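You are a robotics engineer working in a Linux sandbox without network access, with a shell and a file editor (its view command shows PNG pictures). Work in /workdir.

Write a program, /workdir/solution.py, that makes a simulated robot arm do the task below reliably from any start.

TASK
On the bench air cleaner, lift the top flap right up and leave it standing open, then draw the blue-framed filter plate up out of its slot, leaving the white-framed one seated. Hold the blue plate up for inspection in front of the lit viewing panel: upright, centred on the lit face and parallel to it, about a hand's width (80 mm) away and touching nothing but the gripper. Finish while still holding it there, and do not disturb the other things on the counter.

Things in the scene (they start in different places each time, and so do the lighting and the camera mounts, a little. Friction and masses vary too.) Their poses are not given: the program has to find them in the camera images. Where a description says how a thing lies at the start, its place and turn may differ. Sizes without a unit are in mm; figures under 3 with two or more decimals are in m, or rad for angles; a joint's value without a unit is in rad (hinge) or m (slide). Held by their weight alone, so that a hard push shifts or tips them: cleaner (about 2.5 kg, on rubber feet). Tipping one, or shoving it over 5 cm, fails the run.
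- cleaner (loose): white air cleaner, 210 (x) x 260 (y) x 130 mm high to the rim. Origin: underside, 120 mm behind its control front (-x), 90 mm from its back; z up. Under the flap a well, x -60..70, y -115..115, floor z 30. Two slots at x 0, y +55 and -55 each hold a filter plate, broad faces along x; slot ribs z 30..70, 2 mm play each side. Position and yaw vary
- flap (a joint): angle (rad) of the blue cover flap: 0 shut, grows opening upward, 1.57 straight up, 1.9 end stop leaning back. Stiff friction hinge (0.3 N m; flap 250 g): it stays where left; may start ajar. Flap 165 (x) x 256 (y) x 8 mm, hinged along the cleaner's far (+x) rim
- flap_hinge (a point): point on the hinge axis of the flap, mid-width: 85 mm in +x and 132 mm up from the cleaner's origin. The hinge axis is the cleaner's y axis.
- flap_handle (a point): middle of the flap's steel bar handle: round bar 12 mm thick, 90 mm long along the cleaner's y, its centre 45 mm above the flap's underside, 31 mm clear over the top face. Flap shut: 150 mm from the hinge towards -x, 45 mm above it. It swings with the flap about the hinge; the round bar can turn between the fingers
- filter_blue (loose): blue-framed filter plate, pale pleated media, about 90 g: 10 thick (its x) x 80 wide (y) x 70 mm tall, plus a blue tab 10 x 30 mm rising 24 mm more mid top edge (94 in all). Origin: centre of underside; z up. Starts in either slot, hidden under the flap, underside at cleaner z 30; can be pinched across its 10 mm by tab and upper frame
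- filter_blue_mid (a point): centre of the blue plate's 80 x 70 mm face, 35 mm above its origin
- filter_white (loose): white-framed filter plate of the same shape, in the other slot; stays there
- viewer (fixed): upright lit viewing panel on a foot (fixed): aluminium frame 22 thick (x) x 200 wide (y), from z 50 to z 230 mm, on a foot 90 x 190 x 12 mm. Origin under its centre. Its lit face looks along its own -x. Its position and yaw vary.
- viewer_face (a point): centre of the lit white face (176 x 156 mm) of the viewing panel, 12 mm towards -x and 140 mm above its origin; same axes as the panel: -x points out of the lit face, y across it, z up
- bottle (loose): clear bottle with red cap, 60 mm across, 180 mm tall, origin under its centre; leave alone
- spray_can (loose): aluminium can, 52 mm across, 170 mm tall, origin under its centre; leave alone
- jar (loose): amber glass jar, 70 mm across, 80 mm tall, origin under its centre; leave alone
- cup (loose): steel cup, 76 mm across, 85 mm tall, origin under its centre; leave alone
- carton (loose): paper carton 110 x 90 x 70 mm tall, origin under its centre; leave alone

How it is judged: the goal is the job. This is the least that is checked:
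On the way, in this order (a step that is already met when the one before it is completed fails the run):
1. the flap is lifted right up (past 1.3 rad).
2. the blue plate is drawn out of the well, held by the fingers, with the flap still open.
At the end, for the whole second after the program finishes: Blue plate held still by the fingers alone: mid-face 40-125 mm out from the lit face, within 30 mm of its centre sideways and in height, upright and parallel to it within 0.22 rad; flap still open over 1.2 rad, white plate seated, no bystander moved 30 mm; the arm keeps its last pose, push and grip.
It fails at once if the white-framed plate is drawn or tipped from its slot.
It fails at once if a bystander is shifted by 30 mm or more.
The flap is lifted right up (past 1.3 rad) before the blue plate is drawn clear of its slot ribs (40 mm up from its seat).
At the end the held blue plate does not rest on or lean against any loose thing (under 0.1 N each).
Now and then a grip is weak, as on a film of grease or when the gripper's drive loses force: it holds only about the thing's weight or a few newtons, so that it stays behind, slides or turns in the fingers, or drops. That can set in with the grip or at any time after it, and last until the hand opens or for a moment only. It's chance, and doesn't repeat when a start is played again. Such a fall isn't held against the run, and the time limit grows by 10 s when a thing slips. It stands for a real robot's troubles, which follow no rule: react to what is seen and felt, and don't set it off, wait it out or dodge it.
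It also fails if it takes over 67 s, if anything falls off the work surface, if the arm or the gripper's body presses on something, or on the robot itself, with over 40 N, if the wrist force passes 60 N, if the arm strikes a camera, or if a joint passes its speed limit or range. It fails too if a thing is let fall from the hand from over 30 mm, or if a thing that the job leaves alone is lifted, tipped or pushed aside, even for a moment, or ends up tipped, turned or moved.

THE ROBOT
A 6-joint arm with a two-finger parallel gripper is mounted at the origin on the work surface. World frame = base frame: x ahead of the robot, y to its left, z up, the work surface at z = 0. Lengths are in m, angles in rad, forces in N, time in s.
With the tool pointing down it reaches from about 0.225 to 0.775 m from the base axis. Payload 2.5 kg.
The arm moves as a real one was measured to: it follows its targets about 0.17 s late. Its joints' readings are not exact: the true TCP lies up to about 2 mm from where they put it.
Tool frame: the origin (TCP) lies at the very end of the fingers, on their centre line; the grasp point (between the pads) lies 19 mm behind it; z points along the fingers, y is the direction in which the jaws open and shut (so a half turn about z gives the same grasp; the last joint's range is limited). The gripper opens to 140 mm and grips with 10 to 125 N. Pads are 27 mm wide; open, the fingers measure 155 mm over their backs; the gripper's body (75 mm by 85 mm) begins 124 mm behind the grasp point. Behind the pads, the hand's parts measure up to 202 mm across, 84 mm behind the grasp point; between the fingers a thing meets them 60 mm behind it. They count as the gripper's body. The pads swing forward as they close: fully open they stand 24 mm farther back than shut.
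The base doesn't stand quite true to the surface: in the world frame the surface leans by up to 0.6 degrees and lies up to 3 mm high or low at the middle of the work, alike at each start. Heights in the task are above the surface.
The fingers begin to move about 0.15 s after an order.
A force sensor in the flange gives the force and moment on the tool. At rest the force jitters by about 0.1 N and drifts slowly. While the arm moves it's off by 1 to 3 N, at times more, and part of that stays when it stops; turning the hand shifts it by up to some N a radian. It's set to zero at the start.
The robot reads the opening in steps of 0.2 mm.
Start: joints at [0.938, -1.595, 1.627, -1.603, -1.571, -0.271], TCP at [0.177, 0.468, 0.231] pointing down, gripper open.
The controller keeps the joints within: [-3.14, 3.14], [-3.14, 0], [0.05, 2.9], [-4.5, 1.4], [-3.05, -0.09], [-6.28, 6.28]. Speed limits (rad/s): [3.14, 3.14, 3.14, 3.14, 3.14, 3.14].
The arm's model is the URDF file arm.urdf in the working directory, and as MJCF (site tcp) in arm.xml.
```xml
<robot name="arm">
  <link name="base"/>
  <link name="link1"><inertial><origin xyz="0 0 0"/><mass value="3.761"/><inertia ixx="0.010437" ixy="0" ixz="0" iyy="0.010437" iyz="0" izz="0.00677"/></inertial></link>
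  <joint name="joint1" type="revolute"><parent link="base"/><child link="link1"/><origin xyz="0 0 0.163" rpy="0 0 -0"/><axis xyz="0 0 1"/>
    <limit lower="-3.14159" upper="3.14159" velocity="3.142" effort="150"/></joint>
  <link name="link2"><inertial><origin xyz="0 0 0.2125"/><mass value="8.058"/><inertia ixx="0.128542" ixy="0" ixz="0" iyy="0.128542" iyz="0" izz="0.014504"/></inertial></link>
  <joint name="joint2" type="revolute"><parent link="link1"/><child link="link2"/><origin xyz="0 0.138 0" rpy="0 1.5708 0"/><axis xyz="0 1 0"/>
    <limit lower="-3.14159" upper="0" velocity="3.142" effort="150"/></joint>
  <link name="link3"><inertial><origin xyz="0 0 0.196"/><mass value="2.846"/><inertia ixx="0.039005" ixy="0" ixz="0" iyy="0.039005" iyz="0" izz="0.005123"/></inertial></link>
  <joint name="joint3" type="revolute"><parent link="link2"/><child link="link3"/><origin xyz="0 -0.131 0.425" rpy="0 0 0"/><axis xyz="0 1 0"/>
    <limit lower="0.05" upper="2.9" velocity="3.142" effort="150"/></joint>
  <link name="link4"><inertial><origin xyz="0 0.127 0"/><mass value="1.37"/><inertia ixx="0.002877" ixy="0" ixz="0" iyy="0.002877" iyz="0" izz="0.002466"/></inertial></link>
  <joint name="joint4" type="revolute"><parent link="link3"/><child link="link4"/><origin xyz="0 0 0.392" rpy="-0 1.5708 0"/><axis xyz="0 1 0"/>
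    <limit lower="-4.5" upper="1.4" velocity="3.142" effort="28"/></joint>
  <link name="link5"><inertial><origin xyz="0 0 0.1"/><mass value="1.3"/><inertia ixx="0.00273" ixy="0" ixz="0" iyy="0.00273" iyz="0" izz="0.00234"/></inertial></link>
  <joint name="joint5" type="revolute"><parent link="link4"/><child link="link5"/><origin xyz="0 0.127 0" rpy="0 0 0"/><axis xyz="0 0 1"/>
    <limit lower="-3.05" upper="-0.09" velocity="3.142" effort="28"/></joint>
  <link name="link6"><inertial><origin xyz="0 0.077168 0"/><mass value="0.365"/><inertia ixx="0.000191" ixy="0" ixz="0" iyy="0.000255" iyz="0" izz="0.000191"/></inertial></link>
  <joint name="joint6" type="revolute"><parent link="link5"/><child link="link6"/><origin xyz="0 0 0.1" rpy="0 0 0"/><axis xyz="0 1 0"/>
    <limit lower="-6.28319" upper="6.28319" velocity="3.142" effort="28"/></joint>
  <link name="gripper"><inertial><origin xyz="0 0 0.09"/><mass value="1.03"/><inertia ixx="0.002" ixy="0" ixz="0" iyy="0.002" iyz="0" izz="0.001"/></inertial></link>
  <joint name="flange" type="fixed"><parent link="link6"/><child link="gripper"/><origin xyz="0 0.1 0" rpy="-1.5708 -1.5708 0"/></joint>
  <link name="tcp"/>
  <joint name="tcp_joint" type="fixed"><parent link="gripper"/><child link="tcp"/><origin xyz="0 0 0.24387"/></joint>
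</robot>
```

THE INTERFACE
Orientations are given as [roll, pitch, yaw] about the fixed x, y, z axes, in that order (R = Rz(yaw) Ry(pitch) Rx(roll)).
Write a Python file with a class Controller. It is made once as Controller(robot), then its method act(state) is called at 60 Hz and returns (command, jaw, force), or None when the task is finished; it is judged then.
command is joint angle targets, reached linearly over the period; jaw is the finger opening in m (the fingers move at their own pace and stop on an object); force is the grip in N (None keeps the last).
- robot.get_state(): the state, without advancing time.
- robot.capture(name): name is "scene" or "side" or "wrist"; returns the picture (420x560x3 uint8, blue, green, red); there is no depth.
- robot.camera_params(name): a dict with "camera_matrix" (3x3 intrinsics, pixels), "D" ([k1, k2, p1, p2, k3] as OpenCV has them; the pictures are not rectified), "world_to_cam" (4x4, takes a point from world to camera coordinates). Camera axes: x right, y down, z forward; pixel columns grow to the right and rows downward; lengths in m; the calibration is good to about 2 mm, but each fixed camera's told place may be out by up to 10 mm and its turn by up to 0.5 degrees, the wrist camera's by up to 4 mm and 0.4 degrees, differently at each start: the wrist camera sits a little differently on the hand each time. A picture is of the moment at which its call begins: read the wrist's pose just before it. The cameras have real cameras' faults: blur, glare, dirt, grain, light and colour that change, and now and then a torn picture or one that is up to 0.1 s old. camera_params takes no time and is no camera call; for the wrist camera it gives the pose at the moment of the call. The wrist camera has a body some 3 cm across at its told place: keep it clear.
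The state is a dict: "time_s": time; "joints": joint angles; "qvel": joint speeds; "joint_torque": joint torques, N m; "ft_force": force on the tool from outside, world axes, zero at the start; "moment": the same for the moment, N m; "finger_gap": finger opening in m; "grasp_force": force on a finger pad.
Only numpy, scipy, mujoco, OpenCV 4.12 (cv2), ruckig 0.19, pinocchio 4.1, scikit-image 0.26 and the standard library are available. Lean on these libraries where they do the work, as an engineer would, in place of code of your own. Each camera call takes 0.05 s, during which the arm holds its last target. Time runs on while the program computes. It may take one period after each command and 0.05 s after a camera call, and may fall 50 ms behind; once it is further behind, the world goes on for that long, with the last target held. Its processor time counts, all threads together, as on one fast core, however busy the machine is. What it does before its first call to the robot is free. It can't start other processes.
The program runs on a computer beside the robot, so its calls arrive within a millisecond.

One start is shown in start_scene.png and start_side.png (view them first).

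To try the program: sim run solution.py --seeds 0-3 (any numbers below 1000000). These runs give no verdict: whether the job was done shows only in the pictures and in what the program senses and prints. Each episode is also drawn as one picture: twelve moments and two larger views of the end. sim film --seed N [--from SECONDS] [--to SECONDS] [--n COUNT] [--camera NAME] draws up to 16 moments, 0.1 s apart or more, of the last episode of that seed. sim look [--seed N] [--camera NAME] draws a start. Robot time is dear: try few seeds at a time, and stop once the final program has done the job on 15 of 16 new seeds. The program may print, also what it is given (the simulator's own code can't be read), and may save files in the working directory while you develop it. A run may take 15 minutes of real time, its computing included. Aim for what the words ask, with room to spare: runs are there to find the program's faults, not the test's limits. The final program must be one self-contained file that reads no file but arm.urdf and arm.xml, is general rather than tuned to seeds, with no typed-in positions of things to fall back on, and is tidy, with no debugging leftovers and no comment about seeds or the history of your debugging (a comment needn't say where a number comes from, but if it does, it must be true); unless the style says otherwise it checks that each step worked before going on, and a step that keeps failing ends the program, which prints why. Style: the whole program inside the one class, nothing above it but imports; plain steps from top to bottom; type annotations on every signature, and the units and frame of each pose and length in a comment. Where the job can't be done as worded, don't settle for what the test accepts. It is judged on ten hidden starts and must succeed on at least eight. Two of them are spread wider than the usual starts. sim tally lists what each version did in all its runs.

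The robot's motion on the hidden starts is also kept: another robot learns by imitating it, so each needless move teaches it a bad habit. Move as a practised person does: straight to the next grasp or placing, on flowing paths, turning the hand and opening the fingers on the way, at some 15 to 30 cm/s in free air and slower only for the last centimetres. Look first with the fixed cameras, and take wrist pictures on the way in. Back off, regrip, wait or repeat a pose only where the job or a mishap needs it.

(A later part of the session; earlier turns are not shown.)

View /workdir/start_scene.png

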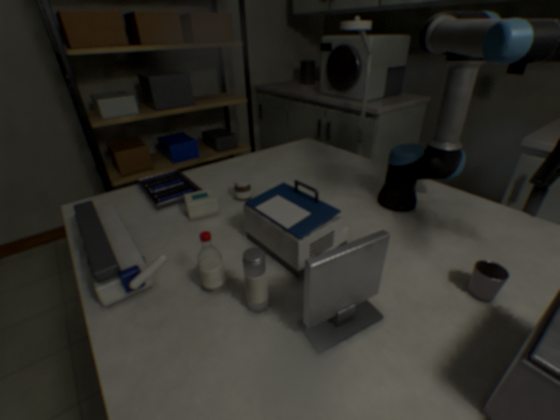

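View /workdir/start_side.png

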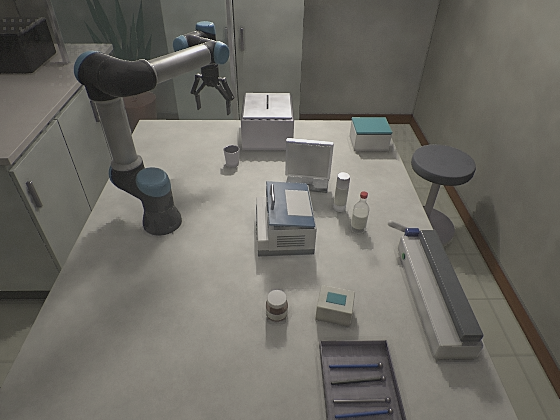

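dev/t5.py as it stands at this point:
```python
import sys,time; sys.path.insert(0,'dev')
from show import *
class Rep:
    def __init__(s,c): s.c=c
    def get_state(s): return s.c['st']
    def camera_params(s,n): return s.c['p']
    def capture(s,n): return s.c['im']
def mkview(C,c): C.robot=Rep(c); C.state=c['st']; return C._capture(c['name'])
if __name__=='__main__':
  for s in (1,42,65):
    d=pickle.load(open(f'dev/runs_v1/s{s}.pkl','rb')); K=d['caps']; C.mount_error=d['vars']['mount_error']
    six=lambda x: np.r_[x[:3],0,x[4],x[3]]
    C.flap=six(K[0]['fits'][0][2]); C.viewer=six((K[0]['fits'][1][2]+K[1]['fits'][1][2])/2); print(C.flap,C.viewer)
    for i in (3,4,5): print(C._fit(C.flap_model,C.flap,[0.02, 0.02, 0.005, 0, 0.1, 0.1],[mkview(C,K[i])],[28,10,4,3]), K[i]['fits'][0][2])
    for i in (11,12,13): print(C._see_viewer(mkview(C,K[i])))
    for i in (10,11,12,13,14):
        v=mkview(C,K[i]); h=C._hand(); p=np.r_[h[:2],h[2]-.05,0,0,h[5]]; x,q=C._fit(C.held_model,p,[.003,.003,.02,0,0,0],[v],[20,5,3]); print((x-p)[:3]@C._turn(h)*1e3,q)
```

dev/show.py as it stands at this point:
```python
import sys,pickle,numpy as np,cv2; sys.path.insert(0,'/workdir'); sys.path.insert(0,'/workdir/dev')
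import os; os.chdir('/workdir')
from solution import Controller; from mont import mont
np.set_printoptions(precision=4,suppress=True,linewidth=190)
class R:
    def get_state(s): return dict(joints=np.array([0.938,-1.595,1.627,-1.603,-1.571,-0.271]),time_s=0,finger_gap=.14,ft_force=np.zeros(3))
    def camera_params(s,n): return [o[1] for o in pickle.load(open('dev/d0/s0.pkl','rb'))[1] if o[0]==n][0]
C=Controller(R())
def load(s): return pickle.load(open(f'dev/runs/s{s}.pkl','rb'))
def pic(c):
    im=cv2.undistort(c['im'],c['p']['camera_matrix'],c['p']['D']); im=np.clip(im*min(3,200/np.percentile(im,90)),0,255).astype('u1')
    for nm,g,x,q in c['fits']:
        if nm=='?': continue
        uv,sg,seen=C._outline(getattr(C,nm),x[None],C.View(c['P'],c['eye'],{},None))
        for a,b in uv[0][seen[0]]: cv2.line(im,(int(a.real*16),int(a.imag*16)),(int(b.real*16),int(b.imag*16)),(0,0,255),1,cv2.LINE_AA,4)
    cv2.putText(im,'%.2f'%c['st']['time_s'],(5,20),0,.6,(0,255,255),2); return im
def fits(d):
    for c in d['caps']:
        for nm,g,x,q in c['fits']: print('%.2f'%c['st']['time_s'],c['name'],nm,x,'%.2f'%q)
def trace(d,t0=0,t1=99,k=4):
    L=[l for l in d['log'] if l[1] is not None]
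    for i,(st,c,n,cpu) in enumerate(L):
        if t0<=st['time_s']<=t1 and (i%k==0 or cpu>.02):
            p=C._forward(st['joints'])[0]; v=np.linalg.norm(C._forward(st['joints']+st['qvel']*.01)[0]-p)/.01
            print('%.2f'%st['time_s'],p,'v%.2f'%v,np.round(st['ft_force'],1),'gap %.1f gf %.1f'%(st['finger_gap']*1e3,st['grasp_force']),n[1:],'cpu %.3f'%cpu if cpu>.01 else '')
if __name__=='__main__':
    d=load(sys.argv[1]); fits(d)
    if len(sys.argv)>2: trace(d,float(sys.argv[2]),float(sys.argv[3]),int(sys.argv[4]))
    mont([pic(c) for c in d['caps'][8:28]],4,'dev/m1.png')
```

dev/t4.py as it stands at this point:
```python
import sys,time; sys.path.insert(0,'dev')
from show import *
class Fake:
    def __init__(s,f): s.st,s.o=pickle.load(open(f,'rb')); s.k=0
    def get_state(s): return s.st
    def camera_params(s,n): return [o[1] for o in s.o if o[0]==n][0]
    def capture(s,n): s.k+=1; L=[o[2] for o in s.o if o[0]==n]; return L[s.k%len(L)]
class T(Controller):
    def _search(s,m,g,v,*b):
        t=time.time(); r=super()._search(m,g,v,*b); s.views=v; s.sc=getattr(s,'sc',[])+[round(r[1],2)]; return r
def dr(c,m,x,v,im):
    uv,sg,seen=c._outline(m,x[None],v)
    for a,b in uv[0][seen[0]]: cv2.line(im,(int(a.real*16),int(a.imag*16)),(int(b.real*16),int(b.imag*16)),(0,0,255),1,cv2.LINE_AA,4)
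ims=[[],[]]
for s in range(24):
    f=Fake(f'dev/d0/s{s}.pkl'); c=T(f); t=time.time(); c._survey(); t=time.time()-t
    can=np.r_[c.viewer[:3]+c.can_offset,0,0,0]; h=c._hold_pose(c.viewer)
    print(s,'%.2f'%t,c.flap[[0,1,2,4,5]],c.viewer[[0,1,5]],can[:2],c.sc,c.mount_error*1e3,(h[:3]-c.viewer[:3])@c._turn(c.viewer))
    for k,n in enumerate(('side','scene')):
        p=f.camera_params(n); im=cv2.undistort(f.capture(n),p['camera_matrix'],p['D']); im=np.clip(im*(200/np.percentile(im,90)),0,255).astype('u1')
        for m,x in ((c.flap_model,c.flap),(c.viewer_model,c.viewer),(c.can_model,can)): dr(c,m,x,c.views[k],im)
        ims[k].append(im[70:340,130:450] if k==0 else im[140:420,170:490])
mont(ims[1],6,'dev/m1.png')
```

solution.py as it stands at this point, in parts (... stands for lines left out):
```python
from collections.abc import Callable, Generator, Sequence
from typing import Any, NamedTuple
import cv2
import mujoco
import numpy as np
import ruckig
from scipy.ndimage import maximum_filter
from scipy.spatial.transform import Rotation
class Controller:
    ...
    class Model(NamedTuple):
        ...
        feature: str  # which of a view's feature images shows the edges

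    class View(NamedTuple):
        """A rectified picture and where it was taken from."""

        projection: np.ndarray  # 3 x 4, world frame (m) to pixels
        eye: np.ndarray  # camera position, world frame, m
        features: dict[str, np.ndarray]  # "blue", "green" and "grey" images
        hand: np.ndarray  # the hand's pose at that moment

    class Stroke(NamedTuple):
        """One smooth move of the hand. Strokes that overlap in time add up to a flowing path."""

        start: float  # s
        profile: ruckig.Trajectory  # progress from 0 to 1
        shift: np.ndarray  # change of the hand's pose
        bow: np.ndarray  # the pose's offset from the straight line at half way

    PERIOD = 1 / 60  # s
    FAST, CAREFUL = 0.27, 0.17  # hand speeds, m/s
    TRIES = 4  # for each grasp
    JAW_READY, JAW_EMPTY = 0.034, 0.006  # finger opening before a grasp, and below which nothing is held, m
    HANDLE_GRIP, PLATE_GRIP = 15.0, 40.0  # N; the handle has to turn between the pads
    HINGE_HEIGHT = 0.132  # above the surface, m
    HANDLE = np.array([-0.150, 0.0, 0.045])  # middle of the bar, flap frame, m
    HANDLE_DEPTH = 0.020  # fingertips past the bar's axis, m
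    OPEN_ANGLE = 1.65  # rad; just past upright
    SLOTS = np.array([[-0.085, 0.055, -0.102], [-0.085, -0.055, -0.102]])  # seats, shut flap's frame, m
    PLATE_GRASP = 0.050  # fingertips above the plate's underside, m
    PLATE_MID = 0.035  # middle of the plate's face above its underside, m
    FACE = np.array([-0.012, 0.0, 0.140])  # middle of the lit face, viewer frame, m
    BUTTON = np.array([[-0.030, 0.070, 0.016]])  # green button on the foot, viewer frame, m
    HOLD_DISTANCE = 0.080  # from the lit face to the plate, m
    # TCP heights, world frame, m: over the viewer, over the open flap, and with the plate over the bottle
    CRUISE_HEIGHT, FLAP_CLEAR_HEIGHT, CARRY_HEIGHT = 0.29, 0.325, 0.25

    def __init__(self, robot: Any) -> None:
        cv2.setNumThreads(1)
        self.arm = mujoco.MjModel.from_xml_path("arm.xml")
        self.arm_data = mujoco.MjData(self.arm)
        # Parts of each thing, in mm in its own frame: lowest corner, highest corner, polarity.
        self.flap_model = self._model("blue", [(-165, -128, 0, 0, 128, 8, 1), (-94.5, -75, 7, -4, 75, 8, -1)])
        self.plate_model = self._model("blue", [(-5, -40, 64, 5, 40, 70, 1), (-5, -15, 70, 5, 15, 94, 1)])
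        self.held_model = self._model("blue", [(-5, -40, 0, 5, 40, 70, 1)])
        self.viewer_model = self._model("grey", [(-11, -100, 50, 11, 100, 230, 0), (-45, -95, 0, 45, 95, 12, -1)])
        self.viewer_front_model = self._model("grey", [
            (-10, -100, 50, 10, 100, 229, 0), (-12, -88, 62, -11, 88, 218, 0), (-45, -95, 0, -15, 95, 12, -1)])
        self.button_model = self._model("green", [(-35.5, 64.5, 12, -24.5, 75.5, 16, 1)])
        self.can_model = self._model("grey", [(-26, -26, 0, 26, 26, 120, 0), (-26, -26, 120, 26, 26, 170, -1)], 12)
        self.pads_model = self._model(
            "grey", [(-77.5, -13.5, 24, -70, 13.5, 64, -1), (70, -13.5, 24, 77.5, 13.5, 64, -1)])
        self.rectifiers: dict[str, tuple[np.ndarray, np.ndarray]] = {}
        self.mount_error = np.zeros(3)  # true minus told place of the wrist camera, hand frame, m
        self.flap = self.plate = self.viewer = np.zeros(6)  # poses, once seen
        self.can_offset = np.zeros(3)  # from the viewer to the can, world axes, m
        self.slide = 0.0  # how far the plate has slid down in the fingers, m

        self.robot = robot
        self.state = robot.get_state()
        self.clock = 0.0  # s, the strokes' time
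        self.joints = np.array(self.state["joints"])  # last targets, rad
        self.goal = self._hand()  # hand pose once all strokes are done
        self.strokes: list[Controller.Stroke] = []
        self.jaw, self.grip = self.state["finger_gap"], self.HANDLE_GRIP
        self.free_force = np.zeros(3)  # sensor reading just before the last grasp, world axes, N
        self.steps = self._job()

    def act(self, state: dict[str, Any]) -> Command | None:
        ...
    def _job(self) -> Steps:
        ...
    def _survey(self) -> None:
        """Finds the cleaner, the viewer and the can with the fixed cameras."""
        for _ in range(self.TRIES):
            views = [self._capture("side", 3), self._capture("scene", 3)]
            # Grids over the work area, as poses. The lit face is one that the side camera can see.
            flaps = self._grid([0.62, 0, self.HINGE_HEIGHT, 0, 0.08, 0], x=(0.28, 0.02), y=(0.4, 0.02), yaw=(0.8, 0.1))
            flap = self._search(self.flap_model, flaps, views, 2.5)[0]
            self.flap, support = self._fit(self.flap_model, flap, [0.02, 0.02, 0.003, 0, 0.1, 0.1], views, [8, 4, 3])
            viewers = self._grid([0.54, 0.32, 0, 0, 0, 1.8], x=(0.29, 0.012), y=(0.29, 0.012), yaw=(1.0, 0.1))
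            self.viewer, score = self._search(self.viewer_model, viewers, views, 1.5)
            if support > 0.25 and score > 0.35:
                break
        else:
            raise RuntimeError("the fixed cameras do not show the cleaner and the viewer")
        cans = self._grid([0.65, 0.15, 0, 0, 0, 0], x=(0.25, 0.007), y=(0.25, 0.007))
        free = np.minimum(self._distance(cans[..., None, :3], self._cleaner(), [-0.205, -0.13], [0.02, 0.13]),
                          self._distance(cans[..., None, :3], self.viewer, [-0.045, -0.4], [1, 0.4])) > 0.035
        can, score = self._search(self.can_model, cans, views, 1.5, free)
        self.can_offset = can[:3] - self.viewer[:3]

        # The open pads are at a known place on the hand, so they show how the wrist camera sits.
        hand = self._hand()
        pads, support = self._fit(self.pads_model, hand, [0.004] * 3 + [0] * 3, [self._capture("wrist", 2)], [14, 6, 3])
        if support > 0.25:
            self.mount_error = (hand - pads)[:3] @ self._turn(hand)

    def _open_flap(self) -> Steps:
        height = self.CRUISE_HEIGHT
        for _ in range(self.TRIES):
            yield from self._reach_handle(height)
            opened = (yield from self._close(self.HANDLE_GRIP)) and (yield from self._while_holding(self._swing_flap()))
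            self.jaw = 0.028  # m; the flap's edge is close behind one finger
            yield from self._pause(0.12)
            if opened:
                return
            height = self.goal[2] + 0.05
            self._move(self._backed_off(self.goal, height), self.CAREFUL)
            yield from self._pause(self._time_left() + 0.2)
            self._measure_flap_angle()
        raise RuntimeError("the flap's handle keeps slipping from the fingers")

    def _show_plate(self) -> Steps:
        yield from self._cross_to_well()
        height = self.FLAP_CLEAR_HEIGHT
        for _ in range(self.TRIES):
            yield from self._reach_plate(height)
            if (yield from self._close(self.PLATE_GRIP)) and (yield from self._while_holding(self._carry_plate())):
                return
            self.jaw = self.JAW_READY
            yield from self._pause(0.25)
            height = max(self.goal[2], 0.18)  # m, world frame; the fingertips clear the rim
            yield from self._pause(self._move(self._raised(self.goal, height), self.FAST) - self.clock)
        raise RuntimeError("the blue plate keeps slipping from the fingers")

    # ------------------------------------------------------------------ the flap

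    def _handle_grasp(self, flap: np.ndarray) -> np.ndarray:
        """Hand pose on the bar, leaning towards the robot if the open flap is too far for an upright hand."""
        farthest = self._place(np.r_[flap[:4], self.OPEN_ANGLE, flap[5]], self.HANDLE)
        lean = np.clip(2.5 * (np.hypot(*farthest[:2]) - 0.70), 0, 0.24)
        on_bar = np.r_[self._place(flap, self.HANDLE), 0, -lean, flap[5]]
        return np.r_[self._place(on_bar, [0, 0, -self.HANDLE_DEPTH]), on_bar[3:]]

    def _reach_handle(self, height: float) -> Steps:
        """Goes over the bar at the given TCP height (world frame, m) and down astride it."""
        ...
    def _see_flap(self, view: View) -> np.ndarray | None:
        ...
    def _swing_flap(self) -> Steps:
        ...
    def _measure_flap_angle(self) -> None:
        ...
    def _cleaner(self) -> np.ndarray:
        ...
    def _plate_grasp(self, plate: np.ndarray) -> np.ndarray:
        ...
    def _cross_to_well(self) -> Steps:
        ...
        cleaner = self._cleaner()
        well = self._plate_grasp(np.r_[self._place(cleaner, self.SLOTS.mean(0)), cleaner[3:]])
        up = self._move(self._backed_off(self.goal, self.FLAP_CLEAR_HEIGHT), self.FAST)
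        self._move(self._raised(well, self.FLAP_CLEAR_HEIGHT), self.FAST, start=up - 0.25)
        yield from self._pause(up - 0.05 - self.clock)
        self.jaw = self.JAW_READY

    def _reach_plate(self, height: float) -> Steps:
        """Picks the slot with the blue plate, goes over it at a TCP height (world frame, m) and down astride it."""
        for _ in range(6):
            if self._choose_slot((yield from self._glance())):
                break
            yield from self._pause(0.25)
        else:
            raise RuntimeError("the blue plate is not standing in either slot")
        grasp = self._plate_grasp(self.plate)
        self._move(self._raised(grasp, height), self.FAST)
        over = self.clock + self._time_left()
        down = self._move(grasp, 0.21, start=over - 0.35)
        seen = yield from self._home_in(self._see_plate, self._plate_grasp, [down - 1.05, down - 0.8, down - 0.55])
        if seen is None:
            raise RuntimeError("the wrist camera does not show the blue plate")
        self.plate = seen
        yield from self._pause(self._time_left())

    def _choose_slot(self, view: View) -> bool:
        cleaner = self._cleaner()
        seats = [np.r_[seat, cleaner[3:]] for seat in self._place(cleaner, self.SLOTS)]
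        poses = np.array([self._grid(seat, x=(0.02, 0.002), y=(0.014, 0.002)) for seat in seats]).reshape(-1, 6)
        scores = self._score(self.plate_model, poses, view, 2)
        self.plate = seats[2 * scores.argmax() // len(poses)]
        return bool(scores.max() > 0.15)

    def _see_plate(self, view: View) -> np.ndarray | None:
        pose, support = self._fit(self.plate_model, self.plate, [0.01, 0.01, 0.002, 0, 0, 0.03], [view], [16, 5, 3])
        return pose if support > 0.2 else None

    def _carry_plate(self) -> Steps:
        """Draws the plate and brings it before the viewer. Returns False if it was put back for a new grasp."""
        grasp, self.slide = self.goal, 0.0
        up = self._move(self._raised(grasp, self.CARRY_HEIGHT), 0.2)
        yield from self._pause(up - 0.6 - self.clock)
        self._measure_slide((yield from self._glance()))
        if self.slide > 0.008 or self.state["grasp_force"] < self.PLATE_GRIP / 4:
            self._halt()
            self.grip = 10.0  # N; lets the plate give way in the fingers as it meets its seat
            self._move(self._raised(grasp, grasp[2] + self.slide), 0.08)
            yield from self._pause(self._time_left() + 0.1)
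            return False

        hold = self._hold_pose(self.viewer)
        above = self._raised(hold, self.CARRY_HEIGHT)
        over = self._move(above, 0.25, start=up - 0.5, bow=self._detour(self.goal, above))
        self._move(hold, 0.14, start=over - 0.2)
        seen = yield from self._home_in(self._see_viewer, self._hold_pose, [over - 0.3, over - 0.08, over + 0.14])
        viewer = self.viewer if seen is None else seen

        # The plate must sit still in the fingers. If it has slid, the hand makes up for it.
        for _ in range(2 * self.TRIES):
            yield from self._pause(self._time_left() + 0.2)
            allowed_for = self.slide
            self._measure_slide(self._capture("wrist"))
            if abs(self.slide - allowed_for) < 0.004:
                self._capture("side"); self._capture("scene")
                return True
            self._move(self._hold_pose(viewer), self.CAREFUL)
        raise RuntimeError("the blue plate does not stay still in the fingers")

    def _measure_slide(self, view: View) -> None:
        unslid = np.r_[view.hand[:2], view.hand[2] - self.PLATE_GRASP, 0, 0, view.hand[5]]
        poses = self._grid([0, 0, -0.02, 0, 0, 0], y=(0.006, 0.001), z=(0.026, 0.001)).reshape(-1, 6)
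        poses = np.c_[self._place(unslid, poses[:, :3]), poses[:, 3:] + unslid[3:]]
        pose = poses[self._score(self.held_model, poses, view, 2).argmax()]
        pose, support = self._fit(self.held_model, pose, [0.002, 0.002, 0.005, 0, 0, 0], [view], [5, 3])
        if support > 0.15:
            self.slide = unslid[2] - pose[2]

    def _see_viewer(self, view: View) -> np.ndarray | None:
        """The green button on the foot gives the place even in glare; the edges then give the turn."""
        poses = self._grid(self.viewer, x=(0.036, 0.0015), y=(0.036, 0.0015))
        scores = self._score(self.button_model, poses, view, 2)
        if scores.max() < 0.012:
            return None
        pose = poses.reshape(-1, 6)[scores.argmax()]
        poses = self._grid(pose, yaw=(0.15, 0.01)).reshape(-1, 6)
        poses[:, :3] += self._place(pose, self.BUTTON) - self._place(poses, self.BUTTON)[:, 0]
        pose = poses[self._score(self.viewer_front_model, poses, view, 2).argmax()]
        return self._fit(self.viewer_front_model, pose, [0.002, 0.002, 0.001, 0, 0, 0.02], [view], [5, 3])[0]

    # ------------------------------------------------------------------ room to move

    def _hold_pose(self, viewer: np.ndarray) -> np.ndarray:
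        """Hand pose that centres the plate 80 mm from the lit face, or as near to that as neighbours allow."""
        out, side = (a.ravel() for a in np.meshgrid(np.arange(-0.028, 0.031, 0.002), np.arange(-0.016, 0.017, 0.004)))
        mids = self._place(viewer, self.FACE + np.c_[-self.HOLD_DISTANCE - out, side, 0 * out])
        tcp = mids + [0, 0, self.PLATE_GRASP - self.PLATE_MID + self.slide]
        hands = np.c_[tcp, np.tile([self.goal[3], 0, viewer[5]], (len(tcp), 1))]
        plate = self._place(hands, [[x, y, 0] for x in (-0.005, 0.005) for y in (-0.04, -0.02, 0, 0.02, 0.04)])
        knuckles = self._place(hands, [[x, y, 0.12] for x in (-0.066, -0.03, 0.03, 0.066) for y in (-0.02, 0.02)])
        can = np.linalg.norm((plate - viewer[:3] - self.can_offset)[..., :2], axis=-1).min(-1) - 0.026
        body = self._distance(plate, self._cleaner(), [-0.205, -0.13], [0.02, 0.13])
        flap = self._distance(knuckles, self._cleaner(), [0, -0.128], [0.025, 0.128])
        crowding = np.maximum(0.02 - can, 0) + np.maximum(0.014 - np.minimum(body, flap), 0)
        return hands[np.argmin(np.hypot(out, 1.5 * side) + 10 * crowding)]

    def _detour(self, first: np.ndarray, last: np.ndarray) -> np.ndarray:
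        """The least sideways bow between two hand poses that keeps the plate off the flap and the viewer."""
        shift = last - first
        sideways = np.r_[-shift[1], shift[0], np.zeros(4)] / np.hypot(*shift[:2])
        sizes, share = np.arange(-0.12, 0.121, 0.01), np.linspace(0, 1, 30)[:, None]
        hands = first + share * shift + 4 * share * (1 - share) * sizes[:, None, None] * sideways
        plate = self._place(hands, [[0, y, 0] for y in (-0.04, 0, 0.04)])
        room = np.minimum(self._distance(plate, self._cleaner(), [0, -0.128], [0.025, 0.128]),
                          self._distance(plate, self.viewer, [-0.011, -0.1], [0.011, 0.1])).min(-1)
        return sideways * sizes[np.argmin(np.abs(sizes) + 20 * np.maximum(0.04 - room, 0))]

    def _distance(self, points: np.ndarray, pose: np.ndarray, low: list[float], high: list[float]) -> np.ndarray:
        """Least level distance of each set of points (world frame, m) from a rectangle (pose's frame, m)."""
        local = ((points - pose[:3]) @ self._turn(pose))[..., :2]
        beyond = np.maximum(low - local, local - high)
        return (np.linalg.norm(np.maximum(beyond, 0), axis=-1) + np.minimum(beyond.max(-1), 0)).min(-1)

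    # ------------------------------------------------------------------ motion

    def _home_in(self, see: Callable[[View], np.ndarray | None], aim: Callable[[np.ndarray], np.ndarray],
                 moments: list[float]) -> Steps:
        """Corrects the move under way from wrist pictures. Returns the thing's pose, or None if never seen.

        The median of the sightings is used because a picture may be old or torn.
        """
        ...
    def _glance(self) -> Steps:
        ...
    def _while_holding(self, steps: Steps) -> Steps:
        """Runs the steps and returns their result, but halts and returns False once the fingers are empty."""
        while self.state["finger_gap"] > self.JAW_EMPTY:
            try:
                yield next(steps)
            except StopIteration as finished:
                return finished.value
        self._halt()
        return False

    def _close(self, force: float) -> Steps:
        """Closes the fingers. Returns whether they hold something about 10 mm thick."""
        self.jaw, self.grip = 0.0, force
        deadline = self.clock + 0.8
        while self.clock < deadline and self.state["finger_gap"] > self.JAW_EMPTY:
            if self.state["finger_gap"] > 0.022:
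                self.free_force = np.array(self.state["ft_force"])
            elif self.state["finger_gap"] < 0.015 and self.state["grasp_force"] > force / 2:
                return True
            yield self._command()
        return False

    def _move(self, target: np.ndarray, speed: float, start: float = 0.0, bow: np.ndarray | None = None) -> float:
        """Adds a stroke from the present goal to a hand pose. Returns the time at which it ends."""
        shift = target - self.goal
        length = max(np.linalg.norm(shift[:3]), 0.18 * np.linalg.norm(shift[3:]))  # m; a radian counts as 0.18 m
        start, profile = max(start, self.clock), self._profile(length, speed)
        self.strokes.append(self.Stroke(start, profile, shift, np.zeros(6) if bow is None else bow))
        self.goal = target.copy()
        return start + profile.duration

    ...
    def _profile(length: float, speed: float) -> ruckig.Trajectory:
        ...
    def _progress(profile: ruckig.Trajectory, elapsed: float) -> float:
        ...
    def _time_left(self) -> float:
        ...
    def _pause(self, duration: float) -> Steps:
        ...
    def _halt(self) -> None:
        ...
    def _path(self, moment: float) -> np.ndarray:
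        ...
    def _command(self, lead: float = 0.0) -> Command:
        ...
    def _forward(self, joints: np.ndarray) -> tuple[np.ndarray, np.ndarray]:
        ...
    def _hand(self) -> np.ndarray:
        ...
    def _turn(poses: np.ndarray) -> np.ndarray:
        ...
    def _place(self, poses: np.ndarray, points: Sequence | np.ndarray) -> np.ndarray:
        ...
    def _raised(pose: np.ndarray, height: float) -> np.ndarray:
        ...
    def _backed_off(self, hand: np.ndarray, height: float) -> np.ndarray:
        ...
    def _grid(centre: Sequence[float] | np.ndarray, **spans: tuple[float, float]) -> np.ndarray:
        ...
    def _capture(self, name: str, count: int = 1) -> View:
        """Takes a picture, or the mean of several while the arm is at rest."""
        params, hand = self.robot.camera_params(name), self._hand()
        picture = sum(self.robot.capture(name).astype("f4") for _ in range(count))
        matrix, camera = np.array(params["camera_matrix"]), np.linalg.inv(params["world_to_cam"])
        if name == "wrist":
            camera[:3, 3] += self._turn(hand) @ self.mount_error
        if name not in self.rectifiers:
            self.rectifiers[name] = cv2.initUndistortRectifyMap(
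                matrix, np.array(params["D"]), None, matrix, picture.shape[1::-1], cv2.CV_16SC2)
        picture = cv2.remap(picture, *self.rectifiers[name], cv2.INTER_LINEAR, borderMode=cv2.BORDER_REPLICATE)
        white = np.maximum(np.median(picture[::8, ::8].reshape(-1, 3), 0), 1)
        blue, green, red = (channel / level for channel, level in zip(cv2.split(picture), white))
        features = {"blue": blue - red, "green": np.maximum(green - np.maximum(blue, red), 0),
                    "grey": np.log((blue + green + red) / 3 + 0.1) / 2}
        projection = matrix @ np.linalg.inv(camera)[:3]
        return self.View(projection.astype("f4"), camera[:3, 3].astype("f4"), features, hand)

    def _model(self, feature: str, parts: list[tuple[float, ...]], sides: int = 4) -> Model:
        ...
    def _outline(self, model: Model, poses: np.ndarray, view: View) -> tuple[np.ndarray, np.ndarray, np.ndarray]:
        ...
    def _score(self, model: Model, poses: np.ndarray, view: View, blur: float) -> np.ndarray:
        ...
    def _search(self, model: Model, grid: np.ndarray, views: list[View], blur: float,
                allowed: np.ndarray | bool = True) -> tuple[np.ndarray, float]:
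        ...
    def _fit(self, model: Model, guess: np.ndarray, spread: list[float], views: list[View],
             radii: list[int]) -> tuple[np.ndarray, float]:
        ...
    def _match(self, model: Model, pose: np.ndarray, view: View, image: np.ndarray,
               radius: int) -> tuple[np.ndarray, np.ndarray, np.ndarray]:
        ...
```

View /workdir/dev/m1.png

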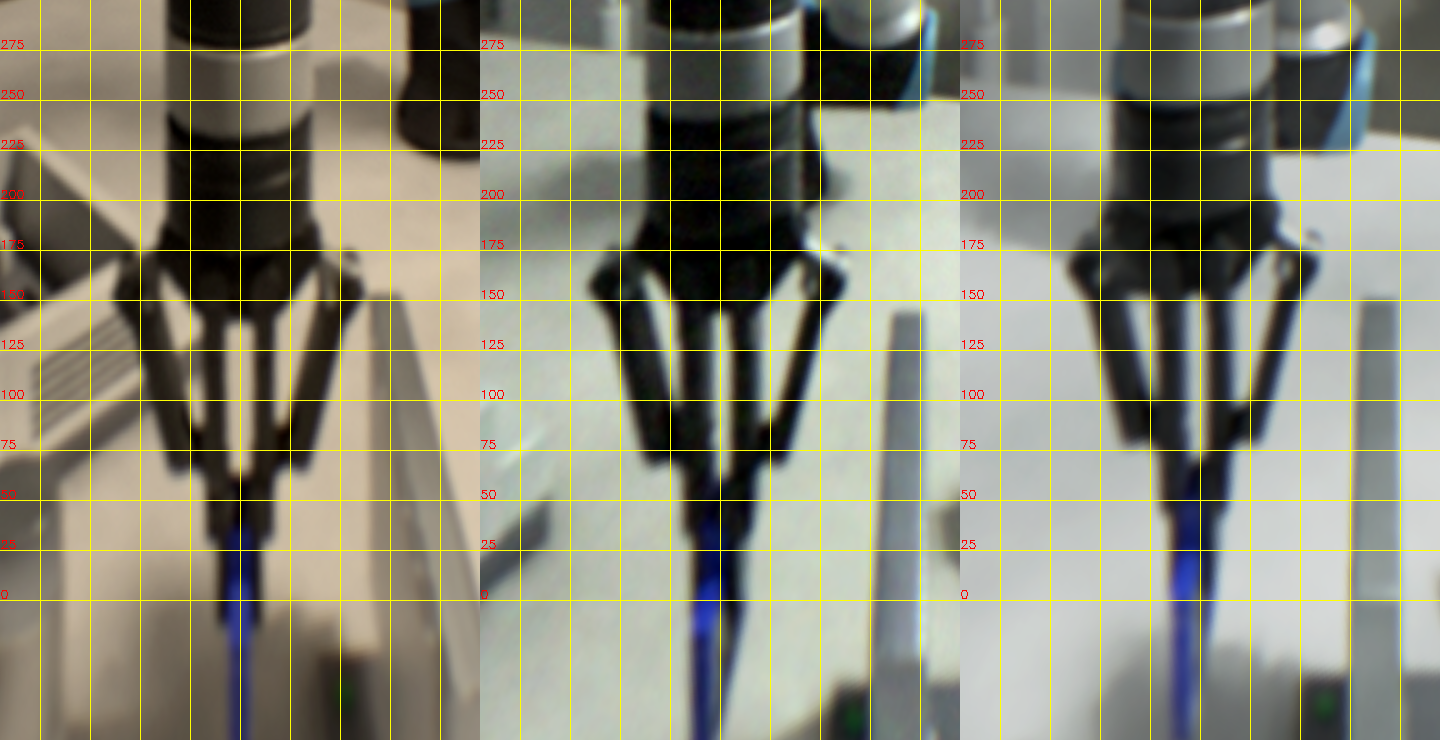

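```bash
cd /workdir; python3 - <<'E'
s=open('solution.py').read()
def sub(a,b,new):
    global s
    i=s.index(a); j=s.index(b,i); s=s[:i]+new+s[j:]
def rep(a,b):
    global s
    assert a in s,a
    s=s.replace(a,b)
rep('''        self.held_model = self._model("blue", [(-5, -40, 0, 5, 40, 70, 1)])\n''','')
rep('''        self.rectifiers:''','''        # Points on the shut hand and the plate that it holds, hand frame, m.
        self.hull = np.array([[side * x, y, z] for x, width, z in (
            (0.005, 0.04, -0.05), (0.005, 0.04, -0.015), (0.012, 0.04, 0.02), (0.018, 0.014, 0.045),
            (0.036, 0.014, 0.075), (0.05, 0.014, 0.12), (0.063, 0.02, 0.16))
            for side in (-1, 1) for y in (-width, 0, width)])
        self.rectifiers:''')
rep('''        self.can_offset = np.zeros(3)  # from the viewer to the can, world axes, m''','''        self.can_offset = np.zeros(6)  # the can's pose minus the viewer's, so that both are corrected together''')
sub('''        cans = self._grid(''','''        # The open pads''','''        # The can is the one bystander that may stand close before the viewer.
        cans = self._grid([0.65, 0.15, 0, 0, 0, 0], x=(0.25, 0.007), y=(0.25, 0.007))
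        before_viewer = ((cans[..., :3] - self.viewer[:3]) @ self._turn(self.viewer))[..., 0] < -0.08
        off_cleaner = self._distance(cans[..., None, :3], self._cleaner(), self.CLEANER_BOX) > 0.03
        can, _ = self._search(self.can_model, cans, views, 1.5, before_viewer & off_cleaner)
        self.can_offset = can - self.viewer

''')
rep('''    # TCP heights''','''    # Obstacles as lowest and highest corner, m: two in the shut flap's frame, the others in their own.
    CLEANER_BOX = np.array([[-0.205, -0.13, -0.135], [0.008, 0.13, 0.0]])
    OPEN_FLAP_BOX = np.array([[0.0, -0.128, 0.0], [0.025, 0.128, 0.166]])
    VIEWER_BOX = np.array([[-0.012, -0.1, 0.0], [0.011, 0.1, 0.23]])
    CAN_AXIS = np.array([[0.0, 0.0, 0.0], [0.0, 0.0, 0.15]])
    CAN_RADIUS = 0.032  # m, with 6 mm for the doubt about its place
    # TCP heights''')
sub('''    def _open_flap(''','''    # ------------------------------------------------------------------ the flap''','''    def _open_flap(self) -> Steps:
        height = self.CRUISE_HEIGHT
        for _ in range(self.TRIES):
            yield from self._reach_handle(height)
            gripped = yield from self._close(self.HANDLE_GRIP)
            opened = gripped and (yield from self._while_holding(self._swing_flap()))
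            self.jaw = 0.025  # m; the flap's edge is close behind one finger
            yield from self._pause(0.12)
            if opened:
                return
            height = self.goal[2] + 0.05
            self._move(self._backed_off(self.goal, height), self.CAREFUL)
            yield from self._pause(self._time_left() + self.SETTLE)
            self._measure_flap_angle()
            if self.flap[4] > self.OPEN_ANGLE - 0.1:
                return
        raise RuntimeError("the flap's handle keeps slipping from the fingers")

    def _show_plate(self) -> Steps:
        yield from self._cross_to_well()
        height = self.FLAP_CLEAR_HEIGHT
        for _ in range(self.TRIES):
            yield from self._reach_plate(height)
            gripped = yield from self._close(self.PLATE_GRIP)
            if gripped and (yield from self._while_holding(self._carry_plate())):
                return
            self.jaw = self.JAW_READY
            yield from self._pause(0.25)
            height = max(self.goal[2], self.plate[2] + 0.14)  # world frame, m; well above the tab
            self._move(self._raised(self.goal, height), self.FAST)
            yield from self._pause(self._time_left())
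        raise RuntimeError("the blue plate keeps slipping from the fingers")

''')
rep('''    FAST, CAREFUL''','''    SETTLE = 0.3  # s for the arm to catch up with its targets
    FAST, CAREFUL''')
rep('''    JAW_READY, JAW_EMPTY = 0.034, 0.006  # finger opening before a grasp, and below which nothing is held, m''','''    JAW_READY = 0.034  # finger opening before a grasp, m''')
sub('''    def _reach_plate(''','''    def _see_viewer(''','''    def _reach_plate(self, height: float) -> Steps:
        """Finds the blue plate, goes over it at a TCP height (world frame, m) and down astride it."""
        for _ in range(5):
            if self._find_plate((yield from self._glance())):
                break
            yield from self._pause(0.25)
        else:
            raise RuntimeError("the blue plate is not standing in a slot or on the counter below the hand")
        grasp = self._plate_grasp(self.plate)
        if self.plate[2] < 0.01 and self._room(grasp) < 0.012:
            raise RuntimeError("there is no room for the hand where the blue plate stands")
        self._move(self._raised(grasp, height), self.FAST)
        down = self._move(grasp, 0.21, start=self.clock + self._time_left() - 0.35)
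        seen = yield from self._home_in(self._see_plate, self._plate_grasp, [down - 1.05, down - 0.8, down - 0.55])
        if seen is None:
            raise RuntimeError("the wrist camera has lost sight of the blue plate")
        self.plate = seen
        yield from self._pause(self._time_left())

    def _find_plate(self, view: View) -> bool:
        """Looks for the plate in the two slots or, when the hand is away from the cleaner, on the counter."""
        cleaner = self._cleaner()
        if self._distance(np.r_[self.goal[:2], 0.1][None], cleaner, self.CLEANER_BOX) > 0:
            poses = self._grid(self.goal * [1, 1, 0, 0, 0, 1], x=(0.03, 0.002), y=(0.03, 0.002), yaw=(0.24, 0.08))
        else:
            seats = [np.r_[seat, cleaner[3:]] for seat in self._place(cleaner, self.SLOTS)]
            poses = np.array([self._grid(seat, x=(0.02, 0.002), y=(0.014, 0.002)) for seat in seats])
        scores = self._score(self.plate_model, poses, view, 2)
        self.plate = poses.reshape(-1, 6)[scores.argmax()]
        return bool(scores.max() > 0.13)

    def _see_plate(self, view: View) -> np.ndarray | None:
        pose, support = self._fit(self.plate_model, self.plate, [0.01, 0.01, 0.002, 0, 0, 0.03], [view], [16, 5, 3])
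        return pose if support > 0.2 else None

    def _carry_plate(self) -> Steps:
        """Draws the plate and holds it before the viewer. Returns False if it was set down for a new grasp."""
        self.slide = 0.0
        hold = self._hold_pose(self.viewer)
        if np.linalg.norm((hold - self.goal)[:2]) < 0.03:
            self._move(hold, self.CAREFUL)
        else:
            above = self._raised(hold, self.CARRY_HEIGHT)
            up = self._move(self._raised(self.goal, self.CARRY_HEIGHT), 0.2)
            over = self._move(above, 0.25, start=up - 0.5, bow=self._detour(self.goal, above))
            self._move(hold, 0.14, start=over - 0.2)
            seen = yield from self._home_in(self._see_viewer, self._hold_pose, [over - 0.3, over - 0.08, over + 0.14])
            if seen is not None:
                self.viewer = seen

        # Check the hold. A slide is made up for; if it goes on, or the grip has gone slack, the plate is set down.
        for _ in range(3):
            yield from self._pause(self._time_left() + self.SETTLE)
            slide = self._measure_slide(self._capture("wrist"))
            if self.state["grasp_force"] < self.PLATE_GRIP / 8 and self._room_to_set_down():
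                break
            if abs(slide - self.slide) < 0.004:
                self._capture("side"); self._capture("scene")
                return True
            self.slide = slide
            self._move(self._hold_pose(self.viewer), self.CAREFUL)
        if not self._room_to_set_down():
            raise RuntimeError("the blue plate keeps sliding, and there is no room to set it down")
        self._move(self._raised(self.goal, self.PLATE_GRASP + slide), self.CAREFUL)
        yield from self._pause(self._time_left() + 0.1)
        return False

    def _room_to_set_down(self) -> bool:
        return bool(self._room(self._raised(self.goal, self.PLATE_GRASP)) > 0.015)

    def _measure_slide(self, view: View) -> float:
        """How far the plate has slid down (m), from where its far top corner shows between the fingers."""
        slides = np.arange(-0.01, 0.048, 0.001)
        unslid = view.hand * [1, 1, 1, 0, 0, 1] - [0, 0, self.PLATE_GRASP, 0, 0, 0]
        corners = self._place(unslid, [[[x, -0.04, 0.07 - slide] for x in (-0.003, -0.001, 0.001)] for slide in slides])
        pixels = (corners @ view.projection[:, :3].T + view.projection[:, 3]).astype("f4")
        colour = cv2.remap(view.features["violet"], pixels[..., :2] / pixels[..., 2:], None, cv2.INTER_LINEAR).mean(1)
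        steps = colour[4:] - colour[:-4]
        return float(slides[steps.argmax() + 2]) if steps.max() > 0.06 else self.slide

''')
sub('''    def _hold_pose(''','''    # ------------------------------------------------------------------ motion''','''    def _hold_pose(self, viewer: np.ndarray) -> np.ndarray:
        """Hand pose that centres the plate 80 mm from the lit face, or as near to that as neighbours allow."""
        offsets = self._grid(np.zeros(6), x=(0.028, 0.002), y=(0.016, 0.004)).reshape(-1, 6)[:, :3]  # viewer frame, m
        mids = self._place(viewer, self.FACE - [self.HOLD_DISTANCE, 0, 0] + offsets)
        tcps = mids + [0, 0, self.PLATE_GRASP - self.PLATE_MID + min(self.slide, 0.02)]
        hands = np.c_[tcps, np.tile([self.goal[3], 0, viewer[5]], (len(tcps), 1))]
        crowding = np.maximum(0.014 - self._room(hands, viewer), 0)
        return hands[np.argmin(np.linalg.norm(offsets * [1, 1.5, 0], axis=1) + 10 * crowding)]

    def _detour(self, first: np.ndarray, last: np.ndarray) -> np.ndarray:
        """The least sideways bow between two hand poses that takes the plate well round the flap and the viewer."""
        shift = last - first
        sideways = np.r_[-shift[1], shift[0], np.zeros(4)] / np.hypot(*shift[:2])
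        sizes, shares = np.arange(-0.1, 0.11, 0.02), np.linspace(0, 1, 20)[:, None]
        hands = first + shares * shift + 4 * shares * (1 - shares) * sizes[:, None, None] * sideways
        crowding = np.maximum(0.03 - self._room(hands), 0).sum(1)
        return sideways * sizes[np.argmin(np.abs(sizes) + 20 * crowding)]

    def _room(self, hands: np.ndarray, viewer: np.ndarray | None = None) -> np.ndarray:
        """Clearance (m) of hand and plate from the cleaner, its open flap, the viewer and the can, per hand pose."""
        viewer = self.viewer if viewer is None else viewer
        points, can = self._place(hands, self.hull), (viewer + self.can_offset) * [1, 1, 1, 0, 0, 0]
        return np.min([self._distance(points, self._cleaner(), self.CLEANER_BOX),
                       self._distance(points, self._cleaner(), self.OPEN_FLAP_BOX),
                       self._distance(points, viewer, self.VIEWER_BOX),
                       self._distance(points, can, self.CAN_AXIS) - self.CAN_RADIUS], 0)

    def _distance(self, points: np.ndarray, pose: np.ndarray, box: np.ndarray) -> np.ndarray:
        """Least signed distance (m) of each set of points (world frame, m) from a box in the pose's frame."""
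        local = (points - pose[:3]) @ self._turn(pose)
        beyond = np.maximum(box[0] - local, local - box[1])
        return (np.linalg.norm(np.maximum(beyond, 0), axis=-1) + np.minimum(beyond.max(-1), 0)).min(-1)

''')
rep('''        while self.state["finger_gap"] > self.JAW_EMPTY:
            try:''','''        while self._pinching():
            try:''')
sub('''    def _close(self''','''    def _move(self''','''    def _pinching(self) -> bool:
        """Whether the fingers have stopped on something as thick as the bar or the plate."""
        return 0.006 < self.state["finger_gap"] < 0.016

    def _close(self, force: float) -> Steps:
        """Closes the fingers with a force (N). Returns whether they have a firm hold."""
        self.jaw, self.grip = 0.0, force
        deadline = self.clock + 0.7
        while self.clock < deadline:
            if self.state["finger_gap"] > 0.022:
                self.free_force = np.array(self.state["ft_force"])
            if self._pinching() and self.state["grasp_force"] > force / 2:
                return True
            yield self._command()
        return False

''')
rep('''features = {"blue": blue - red, "green": np.maximum(green - np.maximum(blue, red), 0),
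                    "grey": np.log((blue + green + red) / 3 + 0.1) / 2}''','''features = {"blue": blue - red,
                    "violet": (blue - green) / (blue + green + 0.1),  # the plate's hue, also in shadow
                    "green": np.maximum(green - np.maximum(blue, red), 0),
                    "grey": np.log((blue + green + red) / 3 + 0.1) / 2}''')
rep('# "blue", "green" and "grey" images','# one image for each colour feature')
open('solution.py','w').write(s)
E
sed -i "s/if nm=='?': continue/if not hasattr(C,nm): continue/" dev/show.py
cat > dev/t9.py <<'E'
from t5 import *
for s in (0,63,100,101,102,103,104,105):
    d=load(s); V=d['vars']; C.mount_error=V['mount_error']; C.flap=V['flap']; C.slide=.099
    out=[]
    for c in d['caps']:
        if c['name']=='wrist' and c['st']['finger_gap']<.012: out.append(round(C._measure_slide(mkview(C,c))*1e3))
    k=[i for i,c in enumerate(d['caps']) if any(f[0]=='plate_model' for f in c['fits'])][0]-1
    v=mkview(C,d['caps'][k]); cl=C._cleaner()
    sc=[C._score(C.plate_model,C._grid(np.r_[p,cl[3:]], x=(0.02, 0.002), y=(0.014, 0.002)),v,2).max() for p in C._place(cl,C.SLOTS)]
    print(s,out,np.array(sc))
E
python3 dev/t9.py; sed -i 's/can=np.r_\[c.viewer\[:3\]+c.can_offset,0,0,0\]/can=c.viewer+c.can_offset/' dev/t4.py;  python3 dev/t4.py | awk -F'[][]' '{print $1,$6,$8,$12}'
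```

```text
0 [0, -1, 0, 0, 0] [0.0368 0.2083]
63 [-3, -3, -3, -3, -3] [0.2079 0.124 ]
100 [-1, -1, -1, -1, -1] [0.1779 0.104 ]
101 [0, -1, -1, -1, 0] [0.1752 0.0883]
102 [0, -1, -1, -1, -1] [0.1983 0.0454]
103 [1, 4, 4, 4, 4, 4] [0.0439 0.1936]
104 [0, 1, 0, 0, 0, 0] [0.0828 0.1678]
105 [-1, -1, -1, -1, -1, -1] [0.0435 0.2078]
0 0.83  0.7935 0.0505 0.87, 0.78, 0.27 -0.072  0.     0.155
1 0.73  0.7913 0.1286 1.0, 1.01, 0.35 -0.092 -0.     0.155
2 0.63  0.7163 0.07   0.81, 0.96, 0.29 -0.092 -0.     0.155
3 0.79  0.7403 0.03   0.93, 0.77, 0.32 -0.092  0.     0.155
4 0.70  0.7827 0.0425 0.84, 0.75, 0.3 -0.092  0.     0.155
5 0.63  0.7684 0.0937 0.96, 0.9, 0.36 -0.092  0.     0.155
6 0.71  0.767  0.0787 0.91, 0.93, 0.24 -0.092 -0.     0.155
7 0.72  0.7901 0.0413 0.91, 0.94, 0.34 -0.092 -0.     0.155
8 0.65  0.744 0.043 0.94, 0.73, 0.29 -0.088  0.     0.155
9 0.67  0.7472 0.0304 0.91, 0.85, 0.35 -0.092  0.     0.155
10 0.74  0.7724 0.0598 0.92, 0.89, 0.31 -0.092  0.     0.155
11 0.69  0.773  0.1381 0.77, 0.83, 0.33 -0.092  0.     0.155
12 0.66  0.7634 0.0614 0.94, 0.73, 0.27 -0.092  0.     0.155
13 0.72  0.7772 0.0816 0.92, 1.04, 0.37 -0.092  0.     0.155
14 0.71  0.737  0.0886 0.87, 0.97, 0.31 -0.092  0.     0.155
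15 0.76  0.7799 0.0776 0.94, 0.9, 0.36 -0.092  0.     0.155
16 0.78  0.787 0.164 0.95, 0.9, 0.32 -0.092  0.     0.155
17 0.68  0.7913 0.0273 0.93, 0.93, 0.3 -0.092  0.     0.155
18 0.65  0.783  0.0671 0.91, 0.82, 0.36 -0.092 -0.     0.155
19 0.57  0.783  0.0347 0.91, 0.9, 0.26 -0.092  0.     0.155
20 0.57  0.762 0.027 0.85, 0.9, 0.35 -0.092  0.     0.155
21 0.60  0.79   0.0358 0.91, 0.93, 0.35 -0.092  0.     0.155
22 0.65  0.7737 0.0457 0.88, 0.87, 0.28 -0.092  0.     0.155
23 0.66  0.769  0.0894 0.98, 0.7, 0.26 -0.092 -0.     0.155
```

```bash
cd /workdir; cat > dev/t10.py <<'E'
from t5 import *
for s in (0,63,100,101,102,103,104,105):
    d=load(s); V=d['vars']; C.mount_error=V['mount_error']; C.flap=V['flap']; C.slide=.099
    ks=[i for i,c in enumerate(d['caps']) if any(f[0]=='plate_model' for f in c['fits'])]; k=ks[0]-1
    v=mkview(C,d['caps'][k]); cl=C._cleaner()
    for ft in ('blue','violet'):
        M=C.plate_model._replace(feature=ft)
        G=[C._grid(np.r_[p,cl[3:]], x=(0.02, 0.002), y=(0.014, 0.002)).reshape(-1,6) for p in C._place(cl,C.SLOTS)]
        sc=[C._score(M,g,v,2) for g in G]; b=int(sc[1].max()>sc[0].max()); p=G[b][sc[b].argmax()]
        col=[]
        for g,q in zip(G,sc):
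            P=C._place(g[q.argmax()],[[0,y,.094] for y in (-.01,0,.01)])@v.projection[:,:3].T+v.projection[:,3]; col.append(np.median([v.features['violet'][int(a[1]/a[2]),int(a[0]/a[2])] for a in P]))
        F=[C._fit(M,p,[0.01, 0.01, 0.002, 0, 0, 0.03],[mkview(C,d['caps'][i])],[16,5,3]) for i in ks[:3]]
        print(s,ft,np.array([q.max() for q in sc]),np.array(col),((p-V['plate'])[:3]@C._turn(cl)*1e3).round(1),[(((x-V['plate'])[:3]@C._turn(cl)*1e3).round(1).tolist(),round(q,2)) for x,q in F])
E
python3 dev/t10.py
```

```text
0 blue [0.0368 0.2083] [-0.0106  0.1901] [-0.4  4.8 -0.1] [([-0.2, 0.3, -0.0], 0.41), ([-0.0, 0.0, 0.0], 0.27), ([0.2, 0.0, 0.4], 0.28)]
0 violet [0.0252 0.1605] [0.0336 0.1927] [-0.9  6.8 -0.1] [([0.0, 5.8, -0.0], 0.25), ([1.1, 5.7, -0.1], 0.25), ([0.8, 5.7, -0.0], 0.21)]
63 blue [0.2079 0.124 ] [0.3295 0.0132] [ 0.1  2.4 -0.1] [([-0.0, 0.7, 0.0], 0.44), ([0.1, 0.0, 0.0], 0.47), ([-0.0, -0.9, -0.0], 0.5)]
63 violet [0.179  0.0367] [0.3328 0.0127] [ 0.1  0.4 -0.1] [([-0.5, 0.6, 0.1], 0.24), ([-0.2, -0.1, 0.1], 0.27), ([-0.3, -0.9, 0.2], 0.31)]
100 blue [0.1779 0.104 ] [0.388  0.0125] [-3.1  3.1  0.1] [([0.1, 0.3, 0.1], 0.46), ([-0.0, 0.0, 0.0], 0.49), ([0.1, -0.5, 0.0], 0.51)]
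100 violet [0.1783 0.0245] [0.388  0.0174] [-3.1  3.1  0.1] [([0.1, 0.1, 0.1], 0.37), ([-0.1, -0.1, 0.2], 0.38), ([0.2, -0.6, 0.3], 0.48)]
101 blue [0.1752 0.0883] [0.3587 0.0062] [-0.6  0.3  0. ] [([0.0, 0.1, -0.0], 0.48), ([0.0, 0.0, 0.0], 0.5), ([-0.1, -0.4, -0.0], 0.56)]
101 violet [0.1836 0.0194] [ 0.3587 -0.0045] [-0.6  0.3  0. ] [([-0.3, -0.0, -0.0], 0.27), ([-0.3, 0.0, 0.2], 0.27), ([-0.4, -0.6, 0.1], 0.38)]
102 blue [0.1983 0.0454] [ 0.2786 -0.0245] [-0.5  0.8  0. ] [([0.1, 0.4, -0.0], 0.47), ([-0.0, 0.0, -0.0], 0.5), ([-0.2, -0.4, 0.0], 0.55)]
102 violet [0.1751 0.0244] [ 0.2786 -0.0279] [-0.5  0.8  0. ] [([0.2, 0.4, 0.2], 0.45), ([0.1, -0.0, 0.2], 0.48), ([-0.1, -0.4, 0.4], 0.51)]
103 blue [0.0439 0.1936] [0.0054 0.3564] [-3.5  2.4 -0. ] [([0.0, 0.2, -0.0], 0.49), ([-0.0, 0.0, 0.0], 0.52), ([-0.3, -0.0, 0.2], 0.53)]
103 violet [0.0161 0.1752] [0.0049 0.355 ] [-1.5  2.1 -0. ] [([-0.4, -0.3, -0.1], 0.24), ([0.4, -0.6, -0.2], 0.32), ([0.3, -0.8, -0.3], 0.31)]
104 blue [0.0828 0.1678] [-0.0008  0.3332] [-1.5  3.7  0.3] [([-0.3, 0.6, 0.3], 0.47), ([-0.4, 0.1, 0.2], 0.5), ([-0.7, -0.4, -0.1], 0.57)]
104 violet [0.0432 0.1872] [-0.0008  0.3332] [-1.5  3.7  0.3] [([-0.6, -0.0, 0.1], 0.26), ([-0.8, -0.2, 0.1], 0.26), ([-1.0, -0.6, 0.1], 0.28)]
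105 blue [0.0435 0.2078] [-0.0141  0.3354] [-4.3  1.5 -0.2] [([-0.5, 0.7, 0.3], 0.47), ([-0.4, 0.3, 0.4], 0.47), ([-0.4, -0.1, 0.5], 0.5)]
105 violet [0.0185 0.175 ] [-0.0139  0.3332] [-2.3  3.5 -0.2] [([-0.8, 0.1, 0.0], 0.24), ([0.4, -0.3, 0.1], 0.27), ([0.2, -1.2, -0.1], 0.28)]
```

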